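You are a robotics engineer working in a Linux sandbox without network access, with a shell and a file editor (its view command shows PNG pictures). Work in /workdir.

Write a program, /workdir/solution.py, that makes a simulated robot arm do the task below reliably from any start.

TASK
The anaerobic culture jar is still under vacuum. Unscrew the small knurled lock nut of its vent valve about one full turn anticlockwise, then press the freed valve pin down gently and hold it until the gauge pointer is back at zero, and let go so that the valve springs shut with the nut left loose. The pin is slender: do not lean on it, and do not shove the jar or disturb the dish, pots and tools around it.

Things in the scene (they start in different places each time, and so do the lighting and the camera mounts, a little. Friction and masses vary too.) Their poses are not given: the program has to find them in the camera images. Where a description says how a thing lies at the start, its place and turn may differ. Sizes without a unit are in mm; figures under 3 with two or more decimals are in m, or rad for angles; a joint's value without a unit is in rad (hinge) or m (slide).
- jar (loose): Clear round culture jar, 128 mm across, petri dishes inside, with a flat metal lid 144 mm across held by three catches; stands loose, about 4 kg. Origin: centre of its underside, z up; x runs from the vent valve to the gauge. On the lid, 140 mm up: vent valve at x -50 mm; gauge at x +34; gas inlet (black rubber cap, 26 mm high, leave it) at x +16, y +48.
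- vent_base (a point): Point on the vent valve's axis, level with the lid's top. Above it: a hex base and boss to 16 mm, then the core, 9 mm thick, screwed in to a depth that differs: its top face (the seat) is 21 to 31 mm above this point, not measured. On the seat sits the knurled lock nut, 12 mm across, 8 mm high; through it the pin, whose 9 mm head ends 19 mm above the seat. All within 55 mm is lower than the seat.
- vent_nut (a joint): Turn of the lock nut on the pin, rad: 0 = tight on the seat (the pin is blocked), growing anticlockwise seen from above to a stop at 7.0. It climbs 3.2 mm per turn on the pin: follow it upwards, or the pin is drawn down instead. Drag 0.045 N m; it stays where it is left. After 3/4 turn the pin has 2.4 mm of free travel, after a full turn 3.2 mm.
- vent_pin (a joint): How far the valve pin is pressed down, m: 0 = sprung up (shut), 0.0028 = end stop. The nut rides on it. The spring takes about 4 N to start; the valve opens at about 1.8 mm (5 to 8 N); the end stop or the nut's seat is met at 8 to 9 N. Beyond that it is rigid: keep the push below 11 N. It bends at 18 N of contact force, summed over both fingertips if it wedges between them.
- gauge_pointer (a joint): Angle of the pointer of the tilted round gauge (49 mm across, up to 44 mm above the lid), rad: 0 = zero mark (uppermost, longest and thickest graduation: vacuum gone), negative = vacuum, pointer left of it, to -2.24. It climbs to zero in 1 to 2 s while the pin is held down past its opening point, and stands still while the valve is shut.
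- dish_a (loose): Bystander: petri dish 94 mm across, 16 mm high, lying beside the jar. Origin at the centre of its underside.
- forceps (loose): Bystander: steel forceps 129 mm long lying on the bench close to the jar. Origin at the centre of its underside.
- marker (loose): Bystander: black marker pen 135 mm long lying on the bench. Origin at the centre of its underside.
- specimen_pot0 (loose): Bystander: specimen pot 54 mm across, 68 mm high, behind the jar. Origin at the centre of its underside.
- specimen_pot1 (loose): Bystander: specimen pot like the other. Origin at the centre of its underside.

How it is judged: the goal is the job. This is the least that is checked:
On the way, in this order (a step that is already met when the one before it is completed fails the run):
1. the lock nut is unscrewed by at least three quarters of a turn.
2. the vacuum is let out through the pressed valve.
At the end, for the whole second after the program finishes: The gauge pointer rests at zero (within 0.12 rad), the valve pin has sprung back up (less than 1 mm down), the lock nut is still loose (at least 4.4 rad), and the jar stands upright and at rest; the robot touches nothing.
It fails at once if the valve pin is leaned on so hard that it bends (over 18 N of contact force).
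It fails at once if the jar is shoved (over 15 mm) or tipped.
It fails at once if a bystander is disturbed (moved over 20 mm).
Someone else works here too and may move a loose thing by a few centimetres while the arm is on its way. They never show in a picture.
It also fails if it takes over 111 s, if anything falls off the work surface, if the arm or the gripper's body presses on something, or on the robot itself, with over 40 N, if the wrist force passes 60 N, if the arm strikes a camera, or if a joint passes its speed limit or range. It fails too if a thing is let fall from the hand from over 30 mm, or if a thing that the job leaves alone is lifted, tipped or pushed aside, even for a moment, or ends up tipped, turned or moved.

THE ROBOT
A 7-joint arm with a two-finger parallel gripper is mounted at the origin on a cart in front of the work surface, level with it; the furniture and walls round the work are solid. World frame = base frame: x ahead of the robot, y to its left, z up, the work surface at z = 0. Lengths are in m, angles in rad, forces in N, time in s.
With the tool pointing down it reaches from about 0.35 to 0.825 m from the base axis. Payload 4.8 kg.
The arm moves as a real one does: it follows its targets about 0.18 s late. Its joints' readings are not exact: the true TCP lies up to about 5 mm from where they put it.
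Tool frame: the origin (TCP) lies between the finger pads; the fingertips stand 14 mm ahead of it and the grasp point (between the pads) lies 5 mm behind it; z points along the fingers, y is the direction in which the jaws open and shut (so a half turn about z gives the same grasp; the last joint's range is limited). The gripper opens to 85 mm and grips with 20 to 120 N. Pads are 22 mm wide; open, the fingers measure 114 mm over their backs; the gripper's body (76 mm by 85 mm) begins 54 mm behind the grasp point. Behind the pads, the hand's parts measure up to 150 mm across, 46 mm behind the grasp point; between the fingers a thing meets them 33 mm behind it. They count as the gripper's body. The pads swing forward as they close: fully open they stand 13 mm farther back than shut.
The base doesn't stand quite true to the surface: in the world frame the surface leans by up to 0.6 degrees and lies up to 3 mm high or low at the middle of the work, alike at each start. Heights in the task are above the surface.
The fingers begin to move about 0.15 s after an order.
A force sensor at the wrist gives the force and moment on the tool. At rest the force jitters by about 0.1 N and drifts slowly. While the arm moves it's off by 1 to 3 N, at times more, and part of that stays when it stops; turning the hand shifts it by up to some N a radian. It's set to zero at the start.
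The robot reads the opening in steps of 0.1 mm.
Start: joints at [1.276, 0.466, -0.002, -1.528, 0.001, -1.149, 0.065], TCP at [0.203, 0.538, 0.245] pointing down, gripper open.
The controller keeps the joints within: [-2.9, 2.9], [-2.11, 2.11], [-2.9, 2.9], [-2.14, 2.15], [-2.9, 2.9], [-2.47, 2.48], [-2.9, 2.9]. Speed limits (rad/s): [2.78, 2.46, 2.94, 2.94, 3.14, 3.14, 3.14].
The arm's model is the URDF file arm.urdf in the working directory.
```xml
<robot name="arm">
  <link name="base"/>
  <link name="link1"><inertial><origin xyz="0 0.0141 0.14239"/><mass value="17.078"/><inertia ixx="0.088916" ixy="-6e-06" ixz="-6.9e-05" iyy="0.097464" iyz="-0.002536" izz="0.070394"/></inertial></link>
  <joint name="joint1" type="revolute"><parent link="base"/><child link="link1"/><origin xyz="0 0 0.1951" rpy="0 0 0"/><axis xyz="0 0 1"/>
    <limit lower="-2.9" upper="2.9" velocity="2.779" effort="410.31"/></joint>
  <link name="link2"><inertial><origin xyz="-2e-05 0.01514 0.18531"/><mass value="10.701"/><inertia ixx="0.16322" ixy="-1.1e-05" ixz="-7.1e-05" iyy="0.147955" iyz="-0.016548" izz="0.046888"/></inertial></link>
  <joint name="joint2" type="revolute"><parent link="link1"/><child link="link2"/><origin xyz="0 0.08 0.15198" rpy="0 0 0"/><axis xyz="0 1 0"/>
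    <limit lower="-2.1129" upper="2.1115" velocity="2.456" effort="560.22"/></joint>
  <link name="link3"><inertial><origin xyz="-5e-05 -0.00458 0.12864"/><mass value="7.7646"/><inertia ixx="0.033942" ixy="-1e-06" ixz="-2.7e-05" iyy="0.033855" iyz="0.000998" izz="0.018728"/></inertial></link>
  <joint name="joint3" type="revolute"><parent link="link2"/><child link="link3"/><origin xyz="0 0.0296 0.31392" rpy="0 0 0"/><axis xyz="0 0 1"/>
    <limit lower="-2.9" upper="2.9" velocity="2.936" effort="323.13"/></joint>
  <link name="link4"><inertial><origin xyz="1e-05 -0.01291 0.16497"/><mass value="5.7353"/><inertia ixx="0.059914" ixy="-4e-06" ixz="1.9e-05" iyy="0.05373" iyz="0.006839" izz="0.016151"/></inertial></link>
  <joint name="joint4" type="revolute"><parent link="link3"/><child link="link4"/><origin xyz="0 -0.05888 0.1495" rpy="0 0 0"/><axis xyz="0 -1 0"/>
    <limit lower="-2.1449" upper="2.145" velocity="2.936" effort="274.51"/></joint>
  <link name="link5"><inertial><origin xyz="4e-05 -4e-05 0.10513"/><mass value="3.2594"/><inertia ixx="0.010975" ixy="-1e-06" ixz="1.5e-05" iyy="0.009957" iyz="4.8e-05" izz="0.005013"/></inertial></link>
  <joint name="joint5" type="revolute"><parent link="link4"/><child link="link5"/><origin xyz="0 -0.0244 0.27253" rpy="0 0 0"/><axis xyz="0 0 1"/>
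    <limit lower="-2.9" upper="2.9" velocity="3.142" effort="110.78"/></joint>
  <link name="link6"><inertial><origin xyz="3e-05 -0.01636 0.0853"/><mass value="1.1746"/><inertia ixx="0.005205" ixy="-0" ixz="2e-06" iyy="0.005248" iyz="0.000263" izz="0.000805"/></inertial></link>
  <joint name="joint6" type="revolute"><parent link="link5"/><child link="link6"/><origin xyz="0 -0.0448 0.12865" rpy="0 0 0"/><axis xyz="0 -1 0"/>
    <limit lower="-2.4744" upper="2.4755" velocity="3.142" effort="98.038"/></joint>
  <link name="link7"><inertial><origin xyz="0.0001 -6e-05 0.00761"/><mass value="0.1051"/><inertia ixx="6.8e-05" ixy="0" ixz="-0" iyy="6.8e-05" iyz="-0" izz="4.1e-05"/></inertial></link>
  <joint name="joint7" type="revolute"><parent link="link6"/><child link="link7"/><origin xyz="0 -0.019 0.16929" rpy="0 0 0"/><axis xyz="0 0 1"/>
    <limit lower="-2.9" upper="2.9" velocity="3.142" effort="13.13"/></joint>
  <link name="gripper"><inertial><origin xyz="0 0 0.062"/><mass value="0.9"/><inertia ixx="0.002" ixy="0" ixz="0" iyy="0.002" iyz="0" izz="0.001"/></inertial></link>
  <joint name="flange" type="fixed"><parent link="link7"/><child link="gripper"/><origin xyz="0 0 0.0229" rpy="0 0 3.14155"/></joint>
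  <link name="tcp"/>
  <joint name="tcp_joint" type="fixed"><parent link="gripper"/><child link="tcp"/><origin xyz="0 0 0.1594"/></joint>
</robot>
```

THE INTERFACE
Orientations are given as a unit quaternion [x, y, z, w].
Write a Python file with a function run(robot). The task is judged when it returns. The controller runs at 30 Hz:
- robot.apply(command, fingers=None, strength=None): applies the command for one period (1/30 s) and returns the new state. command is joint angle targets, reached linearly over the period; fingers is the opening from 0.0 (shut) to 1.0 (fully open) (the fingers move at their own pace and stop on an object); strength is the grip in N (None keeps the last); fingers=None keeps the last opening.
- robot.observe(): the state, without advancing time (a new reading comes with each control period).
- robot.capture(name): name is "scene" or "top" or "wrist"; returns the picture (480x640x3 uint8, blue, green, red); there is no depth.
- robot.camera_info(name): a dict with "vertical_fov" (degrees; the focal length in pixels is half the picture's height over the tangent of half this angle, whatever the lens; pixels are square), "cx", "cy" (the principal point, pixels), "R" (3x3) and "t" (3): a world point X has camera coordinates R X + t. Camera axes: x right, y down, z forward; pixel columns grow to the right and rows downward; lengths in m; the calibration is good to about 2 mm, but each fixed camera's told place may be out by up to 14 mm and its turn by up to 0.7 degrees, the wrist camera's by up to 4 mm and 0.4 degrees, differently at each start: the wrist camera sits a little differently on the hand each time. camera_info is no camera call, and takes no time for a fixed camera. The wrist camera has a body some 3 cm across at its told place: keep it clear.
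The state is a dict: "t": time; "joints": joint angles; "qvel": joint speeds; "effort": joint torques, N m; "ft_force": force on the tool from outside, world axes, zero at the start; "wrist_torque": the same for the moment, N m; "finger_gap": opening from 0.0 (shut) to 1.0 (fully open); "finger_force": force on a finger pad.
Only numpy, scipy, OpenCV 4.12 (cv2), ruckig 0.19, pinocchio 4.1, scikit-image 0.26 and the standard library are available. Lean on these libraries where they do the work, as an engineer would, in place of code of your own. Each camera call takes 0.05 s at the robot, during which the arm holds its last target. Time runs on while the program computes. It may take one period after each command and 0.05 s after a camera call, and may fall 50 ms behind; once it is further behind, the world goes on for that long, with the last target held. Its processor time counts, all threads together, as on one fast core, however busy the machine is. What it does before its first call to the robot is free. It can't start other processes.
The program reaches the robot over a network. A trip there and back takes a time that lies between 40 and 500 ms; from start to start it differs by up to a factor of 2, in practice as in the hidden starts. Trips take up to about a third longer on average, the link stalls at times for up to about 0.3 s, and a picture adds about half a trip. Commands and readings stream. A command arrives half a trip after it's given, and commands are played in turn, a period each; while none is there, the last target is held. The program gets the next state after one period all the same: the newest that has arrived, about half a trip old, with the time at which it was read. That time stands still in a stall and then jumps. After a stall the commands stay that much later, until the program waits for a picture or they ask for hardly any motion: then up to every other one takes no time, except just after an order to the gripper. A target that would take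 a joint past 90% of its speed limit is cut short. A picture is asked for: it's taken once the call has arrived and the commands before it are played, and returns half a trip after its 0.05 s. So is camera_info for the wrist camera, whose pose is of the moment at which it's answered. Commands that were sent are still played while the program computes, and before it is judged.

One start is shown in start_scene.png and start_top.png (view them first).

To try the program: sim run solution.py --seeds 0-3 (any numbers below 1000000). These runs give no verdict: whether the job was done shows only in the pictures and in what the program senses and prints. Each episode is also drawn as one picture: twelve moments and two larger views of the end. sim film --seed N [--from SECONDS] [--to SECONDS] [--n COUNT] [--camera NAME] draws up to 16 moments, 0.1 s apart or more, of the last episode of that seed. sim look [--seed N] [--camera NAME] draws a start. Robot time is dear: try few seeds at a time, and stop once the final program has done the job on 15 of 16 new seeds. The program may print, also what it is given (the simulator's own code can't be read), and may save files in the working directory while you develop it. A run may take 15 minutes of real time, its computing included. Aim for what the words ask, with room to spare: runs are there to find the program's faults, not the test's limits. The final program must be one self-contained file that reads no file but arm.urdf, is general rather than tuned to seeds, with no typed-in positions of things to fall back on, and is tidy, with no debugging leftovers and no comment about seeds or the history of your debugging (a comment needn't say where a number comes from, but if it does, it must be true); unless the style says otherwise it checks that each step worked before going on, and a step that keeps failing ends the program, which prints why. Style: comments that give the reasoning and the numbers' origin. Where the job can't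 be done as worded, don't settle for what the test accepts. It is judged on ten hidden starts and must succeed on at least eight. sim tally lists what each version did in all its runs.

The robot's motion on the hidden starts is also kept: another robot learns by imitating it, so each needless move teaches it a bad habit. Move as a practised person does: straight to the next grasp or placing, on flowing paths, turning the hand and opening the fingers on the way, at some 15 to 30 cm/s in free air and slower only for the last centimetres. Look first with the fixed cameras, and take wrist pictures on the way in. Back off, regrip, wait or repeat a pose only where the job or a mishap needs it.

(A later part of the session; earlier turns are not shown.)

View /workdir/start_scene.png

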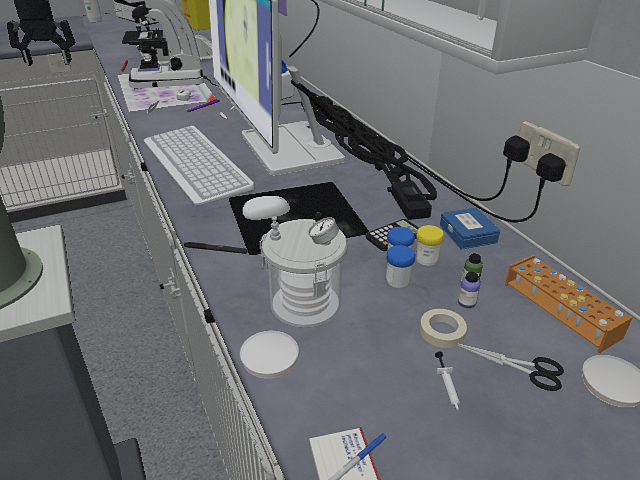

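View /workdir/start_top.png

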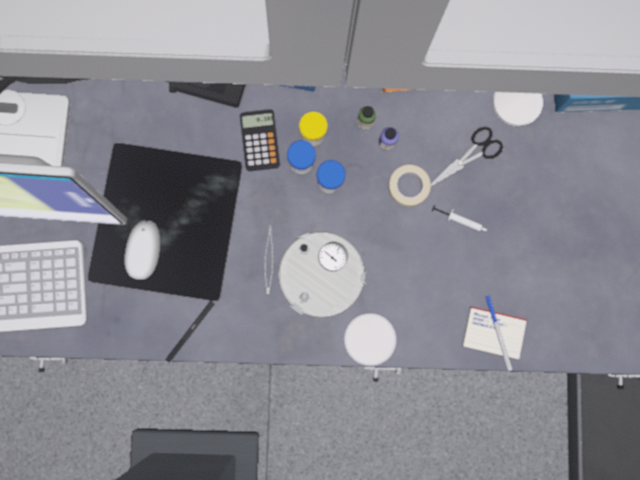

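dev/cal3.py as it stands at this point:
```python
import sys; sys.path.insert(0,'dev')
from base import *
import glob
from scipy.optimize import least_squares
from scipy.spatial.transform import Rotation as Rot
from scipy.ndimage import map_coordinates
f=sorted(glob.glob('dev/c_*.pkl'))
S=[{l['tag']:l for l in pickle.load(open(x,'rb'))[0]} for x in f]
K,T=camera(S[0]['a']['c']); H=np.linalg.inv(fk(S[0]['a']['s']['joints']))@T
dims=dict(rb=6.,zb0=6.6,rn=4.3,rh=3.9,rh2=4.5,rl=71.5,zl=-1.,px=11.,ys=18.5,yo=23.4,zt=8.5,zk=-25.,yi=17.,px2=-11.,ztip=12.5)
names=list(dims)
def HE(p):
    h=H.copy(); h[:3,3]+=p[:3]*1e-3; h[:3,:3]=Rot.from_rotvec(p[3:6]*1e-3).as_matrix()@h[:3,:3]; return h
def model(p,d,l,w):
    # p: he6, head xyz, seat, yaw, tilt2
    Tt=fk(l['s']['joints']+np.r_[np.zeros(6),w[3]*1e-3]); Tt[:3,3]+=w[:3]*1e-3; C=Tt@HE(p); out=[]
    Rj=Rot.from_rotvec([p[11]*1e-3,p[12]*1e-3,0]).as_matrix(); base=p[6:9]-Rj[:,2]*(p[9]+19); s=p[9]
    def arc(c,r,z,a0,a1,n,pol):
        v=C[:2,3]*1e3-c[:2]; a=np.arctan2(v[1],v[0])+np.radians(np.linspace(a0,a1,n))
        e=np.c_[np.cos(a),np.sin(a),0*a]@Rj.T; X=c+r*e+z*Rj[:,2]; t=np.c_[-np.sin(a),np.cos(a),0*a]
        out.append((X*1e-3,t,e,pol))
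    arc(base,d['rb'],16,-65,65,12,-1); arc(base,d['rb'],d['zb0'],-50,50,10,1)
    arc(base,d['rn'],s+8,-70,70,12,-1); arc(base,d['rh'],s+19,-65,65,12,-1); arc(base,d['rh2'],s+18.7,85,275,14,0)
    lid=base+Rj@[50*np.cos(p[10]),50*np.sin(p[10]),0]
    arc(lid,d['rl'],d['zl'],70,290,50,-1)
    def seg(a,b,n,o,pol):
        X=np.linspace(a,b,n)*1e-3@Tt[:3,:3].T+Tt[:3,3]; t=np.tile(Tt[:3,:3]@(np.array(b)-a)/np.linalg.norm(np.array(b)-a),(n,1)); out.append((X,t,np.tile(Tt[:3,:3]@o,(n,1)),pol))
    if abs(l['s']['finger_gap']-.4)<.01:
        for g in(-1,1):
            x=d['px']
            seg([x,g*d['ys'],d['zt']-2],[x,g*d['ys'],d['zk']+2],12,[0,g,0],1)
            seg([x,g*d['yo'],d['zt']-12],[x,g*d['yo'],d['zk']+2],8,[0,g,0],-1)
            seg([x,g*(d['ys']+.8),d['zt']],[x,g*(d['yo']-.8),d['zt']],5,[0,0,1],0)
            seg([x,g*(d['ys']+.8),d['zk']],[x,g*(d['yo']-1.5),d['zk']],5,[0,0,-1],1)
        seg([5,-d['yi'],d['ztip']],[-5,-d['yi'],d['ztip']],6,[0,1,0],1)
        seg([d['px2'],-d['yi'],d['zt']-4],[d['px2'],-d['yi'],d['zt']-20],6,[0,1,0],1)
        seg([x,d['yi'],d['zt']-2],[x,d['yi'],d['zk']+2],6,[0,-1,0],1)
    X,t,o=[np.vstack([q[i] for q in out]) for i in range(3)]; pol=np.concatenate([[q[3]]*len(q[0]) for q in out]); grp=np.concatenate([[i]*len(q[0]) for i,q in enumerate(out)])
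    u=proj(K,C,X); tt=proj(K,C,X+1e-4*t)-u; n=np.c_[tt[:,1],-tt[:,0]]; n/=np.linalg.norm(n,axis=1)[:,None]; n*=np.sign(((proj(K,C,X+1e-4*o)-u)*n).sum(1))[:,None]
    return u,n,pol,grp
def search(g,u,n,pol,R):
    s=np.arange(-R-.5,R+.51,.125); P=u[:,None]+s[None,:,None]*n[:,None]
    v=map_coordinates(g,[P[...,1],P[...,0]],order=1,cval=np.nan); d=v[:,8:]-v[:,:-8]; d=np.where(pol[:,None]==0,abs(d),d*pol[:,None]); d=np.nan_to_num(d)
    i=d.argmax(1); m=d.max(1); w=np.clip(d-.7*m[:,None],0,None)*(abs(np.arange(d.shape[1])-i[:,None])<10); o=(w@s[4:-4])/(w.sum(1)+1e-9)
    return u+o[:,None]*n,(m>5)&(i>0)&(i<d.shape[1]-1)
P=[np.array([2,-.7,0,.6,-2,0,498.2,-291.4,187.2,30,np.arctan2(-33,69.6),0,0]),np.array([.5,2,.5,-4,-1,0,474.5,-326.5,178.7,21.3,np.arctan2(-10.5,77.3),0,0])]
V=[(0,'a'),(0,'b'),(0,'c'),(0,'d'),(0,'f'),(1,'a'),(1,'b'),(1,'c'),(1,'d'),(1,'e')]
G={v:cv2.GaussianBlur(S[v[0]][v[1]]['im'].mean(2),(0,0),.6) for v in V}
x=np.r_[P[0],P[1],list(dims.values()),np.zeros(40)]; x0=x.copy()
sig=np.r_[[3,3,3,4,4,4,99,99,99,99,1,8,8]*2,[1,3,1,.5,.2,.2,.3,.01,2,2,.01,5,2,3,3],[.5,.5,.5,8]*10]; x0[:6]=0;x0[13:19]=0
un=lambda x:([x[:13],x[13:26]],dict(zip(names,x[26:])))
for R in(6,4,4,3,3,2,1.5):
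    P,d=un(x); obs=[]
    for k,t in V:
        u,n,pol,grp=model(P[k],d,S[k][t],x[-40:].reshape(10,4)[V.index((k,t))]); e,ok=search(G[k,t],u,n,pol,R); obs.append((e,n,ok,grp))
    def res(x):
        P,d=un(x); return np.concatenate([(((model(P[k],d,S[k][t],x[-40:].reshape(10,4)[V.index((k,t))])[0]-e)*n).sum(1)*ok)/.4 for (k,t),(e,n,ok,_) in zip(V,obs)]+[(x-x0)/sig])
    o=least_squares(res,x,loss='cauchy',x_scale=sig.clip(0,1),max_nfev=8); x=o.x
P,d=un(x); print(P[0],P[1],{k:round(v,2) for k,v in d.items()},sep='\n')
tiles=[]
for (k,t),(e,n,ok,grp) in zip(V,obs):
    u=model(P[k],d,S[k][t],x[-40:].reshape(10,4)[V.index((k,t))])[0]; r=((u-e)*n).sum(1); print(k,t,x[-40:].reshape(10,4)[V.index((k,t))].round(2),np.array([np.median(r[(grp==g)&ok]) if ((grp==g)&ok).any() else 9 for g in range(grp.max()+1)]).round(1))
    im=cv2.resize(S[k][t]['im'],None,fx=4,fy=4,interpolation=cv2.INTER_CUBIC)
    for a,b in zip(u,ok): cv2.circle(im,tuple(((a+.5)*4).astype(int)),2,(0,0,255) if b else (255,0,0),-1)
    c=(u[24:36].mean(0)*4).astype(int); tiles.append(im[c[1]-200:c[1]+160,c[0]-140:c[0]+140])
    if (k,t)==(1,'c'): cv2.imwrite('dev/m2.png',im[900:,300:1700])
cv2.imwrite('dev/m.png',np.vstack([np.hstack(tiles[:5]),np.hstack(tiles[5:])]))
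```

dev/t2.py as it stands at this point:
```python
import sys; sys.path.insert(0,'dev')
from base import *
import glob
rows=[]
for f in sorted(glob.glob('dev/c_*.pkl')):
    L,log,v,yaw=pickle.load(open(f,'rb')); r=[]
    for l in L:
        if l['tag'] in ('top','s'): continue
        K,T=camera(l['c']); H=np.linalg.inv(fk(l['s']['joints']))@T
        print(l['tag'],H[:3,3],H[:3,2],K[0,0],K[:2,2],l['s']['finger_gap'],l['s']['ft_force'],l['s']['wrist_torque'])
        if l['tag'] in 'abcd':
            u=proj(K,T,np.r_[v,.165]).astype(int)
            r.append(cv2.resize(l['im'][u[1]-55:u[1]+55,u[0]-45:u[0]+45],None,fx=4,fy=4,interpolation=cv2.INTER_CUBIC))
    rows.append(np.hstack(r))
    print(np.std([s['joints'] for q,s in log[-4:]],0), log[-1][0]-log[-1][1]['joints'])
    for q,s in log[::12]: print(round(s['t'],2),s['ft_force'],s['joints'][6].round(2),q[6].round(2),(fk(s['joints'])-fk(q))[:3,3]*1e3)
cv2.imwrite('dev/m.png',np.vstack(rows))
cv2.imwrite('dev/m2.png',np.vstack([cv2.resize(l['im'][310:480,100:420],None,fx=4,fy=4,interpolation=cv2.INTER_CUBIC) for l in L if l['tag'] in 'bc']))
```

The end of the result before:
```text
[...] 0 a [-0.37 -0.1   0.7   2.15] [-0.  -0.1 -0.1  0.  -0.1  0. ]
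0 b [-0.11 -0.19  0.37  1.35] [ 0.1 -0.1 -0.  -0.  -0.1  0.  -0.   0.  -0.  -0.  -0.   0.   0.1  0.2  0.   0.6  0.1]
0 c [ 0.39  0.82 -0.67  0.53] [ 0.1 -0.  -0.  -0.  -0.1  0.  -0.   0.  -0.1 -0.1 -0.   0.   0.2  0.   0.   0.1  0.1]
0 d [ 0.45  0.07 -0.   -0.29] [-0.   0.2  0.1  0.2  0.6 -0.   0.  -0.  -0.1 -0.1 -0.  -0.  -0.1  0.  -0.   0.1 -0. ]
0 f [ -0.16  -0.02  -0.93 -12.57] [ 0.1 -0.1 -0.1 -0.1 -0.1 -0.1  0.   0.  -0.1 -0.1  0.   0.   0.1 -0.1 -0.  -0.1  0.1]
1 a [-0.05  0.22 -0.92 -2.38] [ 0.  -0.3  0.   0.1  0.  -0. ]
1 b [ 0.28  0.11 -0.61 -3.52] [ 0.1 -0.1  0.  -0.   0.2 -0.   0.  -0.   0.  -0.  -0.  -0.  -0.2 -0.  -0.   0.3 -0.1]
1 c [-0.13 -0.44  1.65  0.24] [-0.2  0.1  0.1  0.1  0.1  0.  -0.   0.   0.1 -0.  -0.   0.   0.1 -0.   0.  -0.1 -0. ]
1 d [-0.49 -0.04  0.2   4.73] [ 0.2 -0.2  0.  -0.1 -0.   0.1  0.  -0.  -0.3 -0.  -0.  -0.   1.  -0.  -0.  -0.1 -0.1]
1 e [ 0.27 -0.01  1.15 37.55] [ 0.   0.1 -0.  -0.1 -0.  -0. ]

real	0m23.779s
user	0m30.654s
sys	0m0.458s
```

```bash
cd /workdir; python3 - <<'E'
s=open('dev/cal3.py').read()
s=s.replace("o=least_squares(res,x,loss='cauchy',x_scale=sig.clip(0,1),max_nfev=8); x=o.x","""r=res(x); J=np.array([(res(x+1e-4*e)-r)/1e-4 for e in np.eye(len(x))]).T; dx=0*x
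    for _ in range(10):
        w=1/(1+((r+J@dx)/(R/1.5))**2); w[-len(x):]=1; dx=-np.linalg.solve(J.T@(J*w[:,None]),J.T@(w*r))
    x=x+dx""").replace("rl=71.5,zl=-1.","rl=72.,zl=-1.").replace("(6,4,4,3,3,2,1.5)","(6,6,4,4,3,3,2,2,1.5,1.5)").replace("[.5,.5,.5,8]","[.3,.3,.3,2]").replace("70,290,50","100,260,50")
open('dev/cal3.py','w').write(s)
E
time python3 dev/cal3.py
```

```text
[   2.6432   -0.4201   -1.4145    3.3743   -1.4792   -3.1227  498.061  -291.4426  187.1996   30.7962   -0.4239   -4.8231   -7.9863]
[   1.2292    2.5497   -0.3219   -2.2073   -2.0316    2.0991  474.5838 -326.7319  178.8721   21.8648   -0.1389   -3.2825  -13.2269]
{'rb': np.float64(5.9), 'zb0': np.float64(6.68), 'rn': np.float64(4.33), 'rh': np.float64(3.87), 'rh2': np.float64(4.56), 'rl': np.float64(70.64), 'zl': np.float64(-2.03), 'px': np.float64(11.0), 'ys': np.float64(18.67), 'yo': np.float64(23.78), 'zt': np.float64(8.5), 'zk': np.float64(-25.13), 'yi': np.float64(17.19), 'px2': np.float64(-10.96), 'ztip': np.float64(12.25)}
0 a [-0.29  0.05  0.4   0.32] [-0.1 -0.2 -0.   0.1 -0.1 -0. ]
0 b [-0.08 -0.1   0.21 -0.24] [ 0.  -0.1 -0.   0.   0.   0.1 -0.   0.  -0.1 -0.  -0.   0.   0.   0.2 -0.   0.6  0.1]
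0 c [ 0.49  0.44 -0.49 -0.3 ] [ 0.  -0.1 -0.  -0.1 -0.  -0.3 -0.   0.  -0.1 -0.1 -0.   0.   0.2 -0.   0.   0.1  0.1]
0 d [ 0.1  -0.05  0.01  0.55] [-0.   0.2  0.1  0.1  0.9  0.   0.   0.  -0.2 -0.1 -0.  -0.  -0.1 -0.  -0.1  0.  -0.1]
0 f [-0.22 -0.35 -0.13 -0.34] [-0.  -0.2 -0.  -0.1 -0.1 -0.1  0.   0.  -0.2 -0.1  0.   0.   0.1 -0.1 -0.  -0.1  0.1]
1 a [-0.22 -0.04  0.12 -0.23] [-0.1 -0.3  0.   0.2 -0.1  0.1]
1 b [ 0.1  -0.06 -0.23 -0.01] [ 0.  -0.1  0.   0.   0.1 -0.1 -0.  -0.   0.1  0.  -0.  -0.  -0.2  0.  -0.   0.4 -0.1]
1 c [ 0.03 -0.05  0.15  0.01] [-0.1  0.2  0.   0.1  0.1  9.  -0.   0.   0.2  0.  -0.1 -0.   0.1  0.   0.  -0.1 -0. ]
1 d [-0.05  0.02 -0.19 -2.28] [ 0.4  0.   0.1 -0.1 -0.1  0.1 -0.  -0.  -0.2 -0.  -0.  -0.   1.1  0.  -0.  -0.  -0.1]
1 e [0.13 0.14 0.15 2.52] [ 0.2  0.2 -0.  -0.1 -0.   0.1]

real	0m9.562s
user	0m12.841s
sys	0m0.406s
```

```bash
cd /workdir; cat > solution.py <<'E'
"""Vent an anaerobic jar: unscrew the valve's lock nut, hold the pin down, let go.

1. The top camera finds the lid, good to about 2 cm.
2. Two wrist pictures on the way in, a quarter turn apart, fix the valve. The finger
   pads are in the same pictures, which takes out the error of the camera's mount.
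3. The fingertips take the nut and the last joint turns it in one sweep, the hand
   rising with the thread. A picture shows how far the nut has climbed.
4. The shut fingertips feel for the pin's head and hold it down while the wrist
   camera reads the gauge; then the hand lifts off.
"""
from dataclasses import dataclass, replace

import cv2
import numpy as np
import pinocchio as pin
import ruckig
from scipy.ndimage import map_coordinates

MM = 1e-3
DT = 1 / 30
UP = np.array([0.0, 0.0, 1.0])

# The jar and its valve, from the task's description.
LID_HEIGHT = 140 * MM
LID_RADIUS = 72 * MM
VALVE_OFFSET = 50 * MM                      # lid's centre to the valve's axis
CAP = np.array([16, 48, 20]) * MM           # middle of the black cap, from the lid's centre
SEAT_RANGE = (21 * MM, 31 * MM)
HEAD_ABOVE_SEAT = 19 * MM
PITCH = 3.2 * MM / (2 * np.pi)              # the nut's climb per radian
# The gauge, measured in wrist pictures.
HUB_FROM_VALVE = 77.5 * MM
HUB_HEIGHT = 32.5 * MM
DIAL_TILT = np.radians(25)

# The hand.
STROKE = 85 * MM
LOOK_OPENING = 0.4                          # 34 mm: 11 mm to spare on each side of the nut
TIP_AHEAD = 14 * MM                         # fingertips ahead of the TCP, shut or nearly so
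WRIST_END = 2.88                            # just inside the last joint's range of 2.9
GRIP = 30.0

MODEL = pin.buildModelFromUrdf("arm.urdf")
DATA = MODEL.createData()
TCP = MODEL.getFrameId("tcp")


class Failure(Exception):
    """A step did not work and the program cannot go on."""


# ---------------------------------------------------------------- motion

def tool_pose(q):
    pin.framesForwardKinematics(MODEL, DATA, np.asarray(q, float))
    return DATA.oMf[TCP].homogeneous.copy()


def joints_for(position, wrist, near):
    """Joints that put the TCP at `position`, pointing down, the last joint at `wrist`.

    The third joint stays at zero, so the elbow stays up and five joints meet five conditions.
    """
    q = np.array(near, float)
    q[2], q[6] = 0.0, wrist
    free = [0, 1, 3, 4, 5]
    for _ in range(20):
        pose = tool_pose(q)
        error = np.r_[position - pose[:3, 3], np.cross(pose[:3, 2], -UP)[:2]]
        if np.abs(error).max() < 1e-7:
            return q
        jacobian = pin.computeFrameJacobian(MODEL, DATA, q, TCP, pin.LOCAL_WORLD_ALIGNED)
        q[free] += np.linalg.solve(jacobian[:5, free], error)
    raise Failure(f"{np.round(position, 3)} is out of reach")


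def progress(speed, acceleration):
    """A jerk-limited run from 0 to 1, a value per period; the limits are in runs per second."""
    request = ruckig.InputParameter(1)
    request.current_position, request.target_position = [0.0], [1.0]
    request.max_velocity, request.max_acceleration = [speed], [acceleration]
    request.max_jerk = [6 * acceleration]
    plan = ruckig.Trajectory(1)
    ruckig.Ruckig(1).calculate(request, plan)
    times = np.arange(DT, plan.duration, DT)
    return [plan.at_time(t)[0][0] for t in times] + [1.0]


class Arm:
    """Streams targets for a hand that points down, and keeps the latest readings."""

    def __init__(self, robot):
        self.robot = robot
        self.state = robot.observe()
        self.q = np.array(self.state["joints"])
        self.target = tool_pose(self.q)[:3, 3]
        self.wrist = self.q[6]
        self.forces = [np.array(self.state["ft_force"])]
        self.lens, camera = camera_model(robot.camera_info("wrist"))
        self.mount = np.linalg.inv(tool_pose(self.q)) @ camera

    @property
    def position(self):
        return tool_pose(self.state["joints"])[:3, 3]

    @property
    def gap(self):
        return self.state["finger_gap"] * STROKE

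    def force(self, periods=3):
        return np.mean(self.forces[-periods:], axis=0)

    def step(self, target=None, wrist=None, fingers=None):
        if target is not None:
            self.target = np.array(target)
        if wrist is not None:
            self.wrist = wrist
        self.q = joints_for(self.target, self.wrist, self.q)
        self.state = self.robot.apply(self.q, fingers=fingers, strength=GRIP)
        self.forces.append(np.array(self.state["ft_force"]))

    def hold(self, seconds, fingers=None):
        for _ in range(round(seconds / DT)):
            self.step(fingers=fingers)

    def wait_for(self, condition, seconds, fingers=None):
        for _ in range(round(seconds / DT)):
            if condition():
                return True
            self.step(fingers=fingers)
        return condition()

    def move(self, goal, wrist=None, via=None, speed=0.28, fingers=None, guard=None):
        """Go to `goal`, straight or on a curve drawn towards `via`, turning the hand on the way.

        With `guard` (N) the move ends early, returning False, if the hand meets something.
        """
        start, first = self.target, self.wrist
        turn = 0.0 if wrist is None else wrist - first
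        via = (start + goal) / 2 if via is None else via
        length = max(np.linalg.norm(via - start) + np.linalg.norm(goal - via), MM)
        angle = max(abs(turn), 0.01)
        rest = self.force()
        for s in progress(min(speed / length, 2.0 / angle), min(0.6 / length, 5.0 / angle)):
            self.step((1 - s) ** 2 * start + 2 * s * (1 - s) * via + s ** 2 * goal,
                      first + s * turn, fingers)
            if guard and np.linalg.norm(self.force() - rest) > guard:
                return False
        return True

    def look(self, settle=0.3):
        """A wrist picture with the hand's pose; `settle` lets the arm catch up with its target."""
        self.hold(settle)
        image = self.robot.capture("wrist")
        self.state = self.robot.observe()
        return View(grey(image), self.lens, tool_pose(self.state["joints"]), self.mount)


# ---------------------------------------------------------------- pictures

def camera_model(info):
    """The camera matrix and the camera's pose in the world."""
    f = 240 / np.tan(np.radians(info["vertical_fov"]) / 2)
    world_to_camera = np.eye(4)
    world_to_camera[:3, :3], world_to_camera[:3, 3] = info["R"], info["t"]
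    return (np.array([[f, 0, info["cx"]], [0, f, info["cy"]], [0, 0, 1]]),
            np.linalg.inv(world_to_camera))


def grey(image):
    return cv2.GaussianBlur(image.astype(np.float32).mean(axis=2), (0, 0), 0.6)


def heading(angle):
    """Level unit vector(s) at `angle` from the x axis."""
    return np.stack([np.cos(angle), np.sin(angle), np.zeros_like(angle)], axis=-1)


def bearing(vector):
    return np.arctan2(vector[1], vector[0])


def wrap(angle):
    return (angle + np.pi) % (2 * np.pi) - np.pi


def grid(*axes):
    return np.stack(np.meshgrid(*axes, indexing="ij"), axis=-1)


@dataclass
class View:
    """A grey picture and where it was taken from: `mount` is the camera's pose on `hand`."""
    image: np.ndarray
    lens: np.ndarray
    hand: np.ndarray
    mount: np.ndarray

    @property
    def camera(self):
        return self.hand @ self.mount

    def project(self, points):
        camera = self.camera
        rays = (points - camera[:3, 3]) @ (camera[:3, :3] @ self.lens.T)
        return rays[..., :2] / rays[..., 2:]

    def sample(self, points):
        """Brightness at a 2-D array of world points; NaN outside the picture."""
        return cv2.remap(self.image, self.project(points).astype(np.float32), None,
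                         cv2.INTER_LINEAR, borderValue=np.nan)


def find_lid(view, centre, reach):
    """Centre of the lid within `reach` of `centre`: a 144 mm disc brighter than the bench.

    The picture is laid onto the lid's plane, where the rim is a circle of known size.
    """
    cell = 2 * MM
    span = np.arange(-reach - LID_RADIUS, reach + LID_RADIUS, cell)
    plane = grid(centre[0] + span, centre[1] + span, [LID_HEIGHT])[:, :, 0]
    slopes = np.nan_to_num(np.gradient(view.sample(plane)))
    slopes /= np.hypot(*slopes) + 8         # any clear edge counts alike
    offsets = np.mgrid[-40:41, -40:41] * cell
    radius = np.hypot(*offsets) + 1e-9
    ring = np.exp(-0.5 * ((radius - LID_RADIUS) / (1.2 * MM)) ** 2)
    score = sum(cv2.filter2D(slope, -1, -offset / radius * ring / ring.sum(),
                             borderType=cv2.BORDER_CONSTANT)
                for slope, offset in zip(slopes, offsets))
    if score.max() < 0.2:
        return None
    return plane[np.unravel_index(score.argmax(), score.shape)]


def find_jar(robot):
    """Centre of the lid and the jar's turn, from the top camera."""
    lens, camera = camera_model(robot.camera_info("top"))
    for _ in range(3):
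        view = View(grey(robot.capture("top")), lens, np.eye(4), camera)
        axis = camera[:3, 2]
        middle = camera[:3, 3] + axis * (LID_HEIGHT - camera[2, 3]) / axis[2]
        lid = find_lid(view, middle, 0.3)
        if lid is not None:
            # The black cap is the darkest spot on its circle round the lid's centre.
            angles = np.radians(np.arange(360.0))
            circle = lid + np.hypot(*CAP[:2]) * heading(angles) + CAP[2] * UP
            blurred = replace(view, image=cv2.GaussianBlur(view.image, (0, 0), 2))
            return lid, wrap(angles[np.nanargmin(blurred.sample(circle[None]))] - bearing(CAP))
    raise Failure("the top camera does not show the jar's lid")


# The valve and the pads are matched by their edges. An edge point is a row of ten numbers:
# its place, the direction along the edge, a direction across it, and whether the picture
# gets brighter (+1), darker (-1) or either (0) going across. Sizes here are in mm; those
# that the task does not give were measured in wrist pictures.

def valve_edges(view, valve):
    """Rims of the boss, the nut and the head: the sides are dark, the top faces bright."""
    facing = bearing(view.camera[:3, 3] - valve.base)

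    def arc(radius, height, first, last, sign):
        out = heading(facing + np.radians(np.linspace(first, last, 12)))
        points = valve.base + radius * MM * out + height * MM * valve.axis
        return np.c_[points, out[:, [1, 0, 2]] * [-1, 1, 0], out, np.full(12, sign)]

    seat = valve.seat / MM
    return {"boss": np.vstack([arc(5.95, 16, -65, 65, -1), arc(5.95, 6.7, -50, 50, 1)]),
            "nut": arc(4.3, seat + 8 + valve.climb / MM, -70, 70, -1),
            "head": np.vstack([arc(3.87, seat + 19, -65, 65, -1),
                               arc(4.5, seat + 18.7, 85, 275, 0)])}


def pad_edges_on_hand():
    """The grey side of each pad, which faces the camera, with the fingers at LOOK_OPENING."""
    def line(a, b, count, across, sign):
        along = np.subtract(b, a) / np.linalg.norm(np.subtract(b, a))
        return np.c_[np.linspace(a, b, count) * MM, np.tile([*along, *across, sign], (count, 1))]

    x, inner, outer, front, back = 11.0, 18.65, 23.75, 8.5, -25.1
    edges = []
    for side in (-1, 1):
        near, far = side * (inner + 0.8), side * (outer - 1.2)
        edges += [line([x, side * inner, front - 2], [x, side * inner, back + 2], 10, [0, side, 0], 1),
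                  line([x, side * outer, front - 12], [x, side * outer, back + 2], 6, [0, side, 0], -1),
                  line([x, near, front], [x, far, front], 5, [0, 0, 1], 0),
                  line([x, near, back], [x, far, back], 5, [0, 0, -1], 1)]
    return np.vstack(edges)


PAD_EDGES = pad_edges_on_hand()


def pad_edges(view):
    edges = PAD_EDGES.copy()
    edges[:, :9] = (edges[:, :9].reshape(-1, 3) @ view.hand[:3, :3].T).reshape(-1, 9)
    edges[:, :3] += view.hand[:3, 3]
    return edges


def edges_in_picture(view, edges):
    """Pixels of the edge points, and the unit normals there that point across."""
    pixels = view.project(edges[:, :3])
    along = view.project(edges[:, :3] + 0.1 * MM * edges[:, 3:6]) - pixels
    across = view.project(edges[:, :3] + 0.1 * MM * edges[:, 6:9]) - pixels
    normals = along[:, ::-1] * [1, -1] / np.linalg.norm(along, axis=1, keepdims=True)
    return pixels, normals * np.sign((normals * across).sum(axis=1, keepdims=True))


def edge_scores(view, edges, shifts):
    """How well the edges match the picture (up to 1) when moved by each of the world `shifts`."""
    _, normals = edges_in_picture(view, edges)
    smooth = replace(view, image=cv2.GaussianBlur(view.image, (0, 0), 0.6))
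    slopes = cv2.merge(np.gradient(smooth.image)[::-1])
    pixels = view.project(edges[:, :3] + shifts[:, None]).astype(np.float32)
    slope = (cv2.remap(slopes, pixels, None, cv2.INTER_LINEAR) * normals).sum(axis=2)
    slope = np.where(edges[:, 9] == 0, np.abs(slope), slope * edges[:, 9])
    return (slope / (np.abs(slope) + 6)).mean(axis=1)


def snap_to_edges(view, edges, reach):
    """For each edge point the picture's edge within `reach` pixels, its normal, and if it is there."""
    pixels, normals = edges_in_picture(view, edges)
    steps = np.arange(-reach - 0.5, reach + 0.51, 0.125)
    line = pixels[:, None] + steps[:, None] * normals[:, None]
    brightness = map_coordinates(view.image, [line[..., 1], line[..., 0]], order=1, mode="nearest")
    slope = brightness[:, 8:] - brightness[:, :-8]
    slope = np.where(edges[:, 9:] == 0, np.abs(slope), slope * edges[:, 9:])
    peak, best = slope.max(axis=1, keepdims=True), slope.argmax(axis=1)
    weight = np.clip(slope - 0.7 * peak, 0, None)
    weight *= np.abs(np.arange(slope.shape[1]) - best[:, None]) < 10
    offset = weight @ steps[4:-4] / (weight.sum(axis=1) + 1e-9)
    found = (peak[:, 0] > 5) & (best > 0) & (best < slope.shape[1] - 1)
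    return pixels + offset[:, None] * normals, normals, found


def fit_edges(scene, spread):
    """Corrections that lay the edges of `scene(corrections)`, (view, edges) pairs, on the pictures.

    `spread` is how large each correction is expected to be. Stray edges are weighted down.
    """
    x = np.zeros(len(spread))
    for reach in (3, 2, 1.5):
        snapped = [snap_to_edges(view, edges, reach) for view, edges in scene(x * spread)]

        def misfit(trial):                  # in units of a quarter pixel, an edge's scatter
            return np.concatenate([
                ((view.project(edges[:, :3]) - pixels) * normals).sum(axis=1) * found / 0.25
                for (view, edges), (pixels, normals, found) in zip(scene(trial * spread), snapped)])

        error = misfit(x)
        jacobian = np.array([(misfit(x + 0.01 * e) - error) / 0.01 for e in np.eye(len(x))]).T
        change, weight = np.zeros(len(x)), np.ones(len(error))
        for _ in range(8):
            weighted = jacobian.T * weight
            change = -np.linalg.solve(weighted @ jacobian + np.eye(len(x)), weighted @ error + x)
            weight = 1 / (1 + ((error + jacobian @ change) / reach) ** 2)
        x += change
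    return x * spread


def share_found(view, edges):
    return snap_to_edges(view, edges, 1.0)[2].mean()


def nudged(pose, shift, turn=np.zeros(3)):
    result = pose.copy()
    result[:3, 3] += shift
    result[:3, :3] = pin.exp3(turn) @ pose[:3, :3]
    return result


def mount_from_pads(view):
    """The camera's true mount: the one that puts the pads where the picture has them."""
    shifts = grid(np.arange(-6, 6.1, 0.5), np.arange(-5.6, 5.7, 0.4), [-4, -2, 0, 2, 4])
    shifts = shifts.reshape(-1, 3) * MM
    scores = edge_scores(view, pad_edges(view), shifts @ view.hand[:3, :3].T)
    rough = nudged(view.mount, -shifts[scores.argmax()])

    def scene(x):
        return [(replace(view, mount=nudged(rough, x[:3], x[3:])), pad_edges(view))]

    fitted, edges = scene(fit_edges(scene, np.repeat([2 * MM, 0.003], 3)))[0]
    if share_found(fitted, edges) < 0.6:
        raise Failure("the wrist camera does not show the finger pads")
    return fitted.mount


@dataclass
class Valve:
    base: np.ndarray                        # on the axis, level with the lid's top
    seat: float
    axis: np.ndarray
    climb: float = 0.0                      # of the nut, off its seat

    def above_seat(self, height):
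        return self.base + (self.seat + height) * self.axis


def all_edges(view, valve):
    return np.vstack(list(valve_edges(view, valve).values()))


def is_seen(view, valve):
    return min(share_found(view, edges) for edges in valve_edges(view, valve).values()) >= 0.5


def find_valve(view, lid, yaw):
    """The valve in one picture, on its circle round the lid's centre; None if it is not there."""
    places = grid(yaw + np.radians(np.arange(-30, 30, 0.6)),
                  VALVE_OFFSET + np.arange(-3.5, 3.6, 0.5) * MM).reshape(-1, 2)
    bases = lid - places[:, 1:] * heading(places[:, 0])
    edges = valve_edges(view, Valve(bases.mean(axis=0), 0.0, UP))
    shifts = bases - bases.mean(axis=0)
    boss, upper = edge_scores(view, edges["boss"], shifts), np.vstack([edges["nut"], edges["head"]])
    likely = np.argsort(boss)[-150:]
    seats = np.arange(SEAT_RANGE[0] - MM, SEAT_RANGE[1] + 1.1 * MM, MM)
    raised = (shifts[likely, None] + seats[:, None] * UP).reshape(-1, 3)
    scores = boss[likely, None] + edge_scores(view, upper, raised).reshape(len(likely), -1)
    place, seat = np.unravel_index(scores.argmax(), scores.shape)
    rough = Valve(bases[likely[place]], seats[seat], UP)

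    def moved(x):
        return Valve(rough.base + [x[0], x[1], 0], rough.seat + x[2], UP + [x[3], x[4], 0])

    valve = moved(fit_edges(lambda x: [(view, all_edges(view, moved(x)))],
                            np.array([2 * MM, 2 * MM, 2 * MM, 0.008, 0.008])))
    return valve if is_seen(view, valve) else None


def triangulate_valve(first, second, valve):
    """The valve and the camera's mount from two pictures; None if the jar moved in between.

    The first picture leaves only the distance along its line of sight open, so the
    second is searched along that line, and a little to either side for the arm's play.
    """
    sight = valve.above_seat(0) - first.camera[:3, 3]
    sight /= -sight[2]
    aside = heading(bearing(sight) + np.pi / 2)
    steps = grid(np.arange(-12, 12.1, 0.4), np.arange(-2, 2.1, 0.4)).reshape(-1, 2) * MM
    shifts = steps @ np.array([sight, aside])
    start = valve.base + shifts[edge_scores(second, all_edges(second, valve), shifts).argmax()]
    sideways = ((start - valve.base) @ aside) * aside

    def unpack(x):
        fitted = Valve(start + x[:3], valve.seat + x[3], valve.axis + [x[4], x[5], 0])
        mount = nudged(second.mount, x[6:9], x[9:12])
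        return fitted, [replace(first, mount=mount, hand=nudged(first.hand, sideways + x[12:])),
                        replace(second, mount=mount)]

    def scene(x):
        fitted, views = unpack(x)
        return [(view, np.vstack([all_edges(view, fitted), pad_edges(view)])) for view in views]

    spread = np.r_[[3 * MM] * 4, [0.008] * 2, [1 * MM] * 3, [0.003] * 3, [0.4 * MM] * 3]
    fitted, views = unpack(fit_edges(scene, spread))
    if not all(is_seen(view, fitted) for view in views):
        return None
    return fitted, views[1].mount


def remeasure_valve(view, valve):
    """The valve's place and the nut's climb, from a picture taken close by."""
    edges = valve_edges(view, valve)
    span = np.arange(-4, 4.1, 0.25) * MM
    shifts = grid(span, span, [0]).reshape(-1, 3)
    shift = shifts[edge_scores(view, np.vstack([edges["boss"], edges["head"]]), shifts).argmax()]
    climbs = np.arange(0, 3.7, 0.2) * MM - valve.climb
    climb = climbs[edge_scores(view, edges["nut"], shift + climbs[:, None] * UP).argmax()]

    def moved(x):
        return Valve(valve.base + shift + x[:3], valve.seat, valve.axis + [x[4], x[5], 0],
                     valve.climb + climb + x[3])

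    fitted = moved(fit_edges(lambda x: [(view, all_edges(view, moved(x)))],
                             np.array([MM, MM, 0.2 * MM, MM, 0.004, 0.004])))
    if not is_seen(view, fitted):
        raise Failure("the valve is no longer where it was")
    return fitted


def read_gauge(view, valve, yaw):
    """The pointer's angle from the zero mark, negative for vacuum; None if the dial is not seen.

    The zero mark is uppermost on the dial, which leans towards the valve: so it lies
    in the direction from the valve to the pointer's hub.
    """
    def dial_axes(angle):
        return np.array([np.cos(DIAL_TILT) * heading(angle) + np.sin(DIAL_TILT) * UP,
                         heading(angle - np.pi / 2)])

    # The hub is a black disc 5 mm across with the pale dial all round it.
    hub = valve.base + HUB_FROM_VALVE * heading(yaw) + HUB_HEIGHT * UP
    span = np.arange(-48, 49) * 0.25 * MM
    plane = hub + grid(span, span) @ dial_axes(yaw)
    disc = (np.hypot(*np.mgrid[-9:10, -9:10]) <= 9).astype(np.float32)
    spot = cv2.filter2D(np.nan_to_num(view.sample(plane), nan=255), -1, disc)
    hub = plane[np.unravel_index(spot.argmin(), spot.shape)]

    # The pointer is dark from the hub out to 14 mm; its tail is shorter.
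    angles = np.radians(np.arange(-180.0, 180.0))
    spokes = heading(angles)[:, :2] @ dial_axes(bearing(hub - valve.base))
    rays = view.sample(hub + spokes[:, None] * np.linspace(4, 14, 21)[:, None] * MM).mean(axis=1)
    if not rays.min() < 0.5 * np.median(rays):
        return None
    dark = np.clip(rays.min() + 0.25 * (np.median(rays) - rays.min()) - rays, 0, None)
    return bearing(dark @ heading(angles))


# ---------------------------------------------------------------- the job

def tips_at(point):
    """The TCP's place that puts the fingertips at `point`."""
    return point + TIP_AHEAD * UP


def approach(arm, lid, yaw):
    """Come in over the valve, looking twice on the way; returns the valve and the jar's turn."""
    clear = SEAT_RANGE[1] + HEAD_ABOVE_SEAT         # the tallest the pin can be
    calibrated = False
    for _ in range(4):
        goal = tips_at(lid - VALVE_OFFSET * heading(yaw) + (clear + 70 * MM) * UP)
        # A straight line from the start passes too near the base, so bow it out
        # to 0.43 m; a full arc would swing over the things on the bench.
        middle = (arm.target + goal) / 2
        bow = max(0.43 - np.hypot(*middle[:2]), 0) * heading(bearing(middle))
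        arm.move(goal, WRIST_END - np.pi / 2, via=middle + 2 * bow, fingers=LOOK_OPENING)
        first = arm.look()
        if not calibrated:
            arm.mount = first.mount = mount_from_pads(first)
            calibrated = True
        seen = find_lid(first, lid, 0.09)
        if seen is None:
            continue
        lid = seen
        valve = find_valve(first, lid, yaw)
        if valve is None:
            continue
        yaw = bearing(lid - valve.base)

        goal = tips_at(valve.base + (clear + 14 * MM) * UP)
        arm.move(goal, WRIST_END, via=(goal + [*goal[:2], arm.target[2]]) / 2)
        result = triangulate_valve(first, arm.look(), valve)
        if result is not None:
            valve, arm.mount = result
            return valve, yaw
        print("The valve is not where it was a moment ago: looking again.")
    raise Failure("the wrist camera cannot find the valve")


def grip_nut(arm, valve):
    """Take the nut with the fingertips, which reach 2 mm below it."""
    goal = tips_at(valve.above_seat(valve.climb - 2 * MM))
    goal[:2] = valve.above_seat(valve.climb + 4 * MM)[:2]
    if not arm.move(goal, via=np.r_[goal[:2], (goal[2] + arm.target[2]) / 2], speed=0.08, guard=8):
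        raise Failure("the fingers met something on the way down to the nut")
    arm.hold(0.3, fingers=18 * MM / STROKE)
    arm.hold(0.2)
    arm.rest = arm.force()
    arm.wait_for(lambda: arm.state["finger_force"] > 0.5 * GRIP, 2.0, fingers=0.0)
    arm.hold(0.3)
    print('gap', arm.gap, arm.state["finger_force"], arm.force() - arm.rest)
    if not 10.5 * MM < arm.gap < 13.5 * MM:
        raise Failure(f"the fingers closed to {arm.gap / MM:.1f} mm, not on the 12 mm nut")


def turn_nut(arm, angle):
    start, first = arm.target, arm.wrist
    for s in progress(1.2 / angle, 3.0 / angle):
        arm.step(start + PITCH * s * angle * UP, first - s * angle)
        if np.linalg.norm(arm.force() - arm.rest) > 25:
            break
    arm.hold(0.4)


def press(arm, valve, yaw):
    head = tips_at(valve.above_seat(HEAD_ABOVE_SEAT))
    camera = bearing(tool_pose(arm.q)[:3, 0])
    wrist = arm.wrist + max(wrap(camera - yaw - np.radians(85)), 0)
    arm.move(head + 6 * MM * UP, wrist)
    arm.hold(0.2)
    arm.wait_for(lambda: arm.gap < 0.5 * MM, 2.0, fingers=0.0)
    arm.hold(0.3)
    rest = arm.force(6)[2]
    print('head', head, rest)
    while arm.force()[2] - rest < 2 and arm.target[2] > head[2] - 5 * MM:
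        arm.step(arm.target - 1.5 * MM * DT * UP)
    while arm.force()[2] - rest < 9.5 and arm.target[2] > head[2] - 8 * MM:
        arm.step(arm.target - 0.5 * MM * DT * UP)
    for _ in range(2):
        print(read_gauge(arm.look(0.5), valve, yaw))
    arm.move(head + 40 * MM * UP)
    print(read_gauge(arm.look(0.5), valve, yaw))


def run(robot):
    try:
        arm = Arm(robot)
        lid, yaw = find_jar(robot)
        valve, yaw = approach(arm, lid, yaw)
        print(valve, yaw)
        grip_nut(arm, valve)
        turn_nut(arm, 2 * WRIST_END)
        arm.hold(0.3, fingers=LOOK_OPENING)
        valve = remeasure_valve(arm.look(), valve)
        print(valve)
        press(arm, valve, yaw)
    except Failure as reason:
        print("Stopped:", reason)
E
cat > dev/wrap.py <<'E'

_run=run
def run(robot):
    import pickle,time,sys,traceback
    np.set_printoptions(precision=4,suppress=True)
    log=[];pics=[]
    def who():
        f=sys._getframe(2)
        while f.f_code.co_name in('step','hold','wait_for','look'): f=f.f_back
        return f.f_code.co_name
    class P:
        def observe(s): return robot.observe()
        def camera_info(s,n):
            c=robot.camera_info(n); info[n]=c; return c
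        def apply(s,q,fingers=None,strength=None):
            r=robot.apply(q,fingers=fingers,strength=strength); log.append((np.array(q),fingers,r,who())); return r
        def capture(s,n):
            im=robot.capture(n); pics.append((n,im,robot.observe(),len(log))); return im
    info={'s0':robot.observe()}
    try: _run(P())
    except Exception: print(traceback.format_exc())
    name='dev/log/%d.pkl'%(time.time()*1e3); pickle.dump((log,pics,info),open(name,'wb')); print(name)
E
cat > dev/off.py <<'E'
import sys; sys.path.insert(0,'.')
from solution import *
import glob,pickle,time
np.set_printoptions(precision=4,suppress=True)
for f in sorted(glob.glob('dev/c_*.pkl')):
    L={l['tag']:l for l in pickle.load(open(f,'rb'))[0]}
    class R:
        def camera_info(s,n): return L['top']['c']
        def capture(s,n): return L['top']['im']
    t=time.process_time(); lid,yaw=find_jar(R()); print(lid,yaw,time.process_time()-t)
    K,T=camera_model(L['w0']['c']); H=np.linalg.inv(tool_pose(L['w0']['s']['joints']))@T
    V=lambda t,H:View(grey(L[t]['im']),K,tool_pose(L[t]['s']['joints']),H)
    t=time.process_time(); H2=mount_from_pads(V('b',H)); print((H2-H)[:3,3]*1e3,time.process_time()-t)
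    lid=find_lid(V('b',H2),lid,.09); v=find_valve(V('b',H2),lid,yaw); print(lid,v,time.process_time()-t)
    t=time.process_time(); v,H3=triangulate_valve(V('b',H2),V('c',H2),v); print(v,v.above_seat(.019),(H3-H)[:3,3]*1e3,time.process_time()-t)
    yaw=bearing(lid-v.base); print(yaw,[read_gauge(V(t,H3),v,yaw) for t in 'abcdef'])
    print(remeasure_valve(V('d',H3),v))
E
mkdir -p dev/log; python3 dev/off.py
```

```text
[ 0.5509 -0.3115  0.14  ] -0.44619431648086305 0.07291410499999995
[ 2.4826 -0.4926 -1.3801] 0.04728452300000008
[ 0.5449 -0.3095  0.14  ] Valve(base=array([ 0.4982, -0.2925,  0.14  ]), seat=np.float64(0.030165257174560006), axis=array([-0.007,  0.005,  1.   ]), climb=0.0) 0.09471470400000004
Valve(base=array([ 0.4974, -0.2918,  0.1397]), seat=np.float64(0.030334146320360914), axis=array([-0.0083,  0.0035,  1.    ]), climb=0.0) [ 0.497  -0.2916  0.189 ] [ 2.5349 -0.4691 -1.3174] 0.06269645800000001
-0.3573617562947579 [np.float64(-1.4920597657361352), np.float64(-1.4960662661605073), None, np.float64(-1.4853652791371486), np.float64(-1.460248167868545), None]
Valve(base=array([ 0.499 , -0.292 ,  0.1396]), seat=np.float64(0.030334146320360914), axis=array([-0.0063,  0.0013,  1.    ]), climb=np.float64(0.0001114136810982367))
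[ 0.5091 -0.3181  0.14  ] -0.14948834364182684 0.05718828899999995
[ 0.9604  2.7045 -0.1849] 0.03508339500000002
[ 0.5271 -0.3341  0.14  ] Valve(base=array([ 0.4745, -0.3272,  0.14  ]), seat=np.float64(0.021277501500330556), axis=array([-0.0075,  0.0029,  1.    ]), climb=0.0) 0.083240384
Valve(base=array([ 0.4746, -0.3267,  0.1387]), seat=np.float64(0.02154820776587912), axis=array([-0.0105,  0.0036,  1.    ]), climb=0.0) [ 0.4741 -0.3266  0.1793] [ 0.8889  2.746  -0.2314] 0.059664442000000095
-0.13887262338175838 [np.float64(-1.7997584086936873), None, None, None, np.float64(-1.7633524172173265), None]
Valve(base=array([ 0.4751, -0.3269,  0.1388]), seat=np.float64(0.02154820776587912), axis=array([-0.0089,  0.0038,  1.    ]), climb=np.float64(-1.7145851520163177e-05))
```

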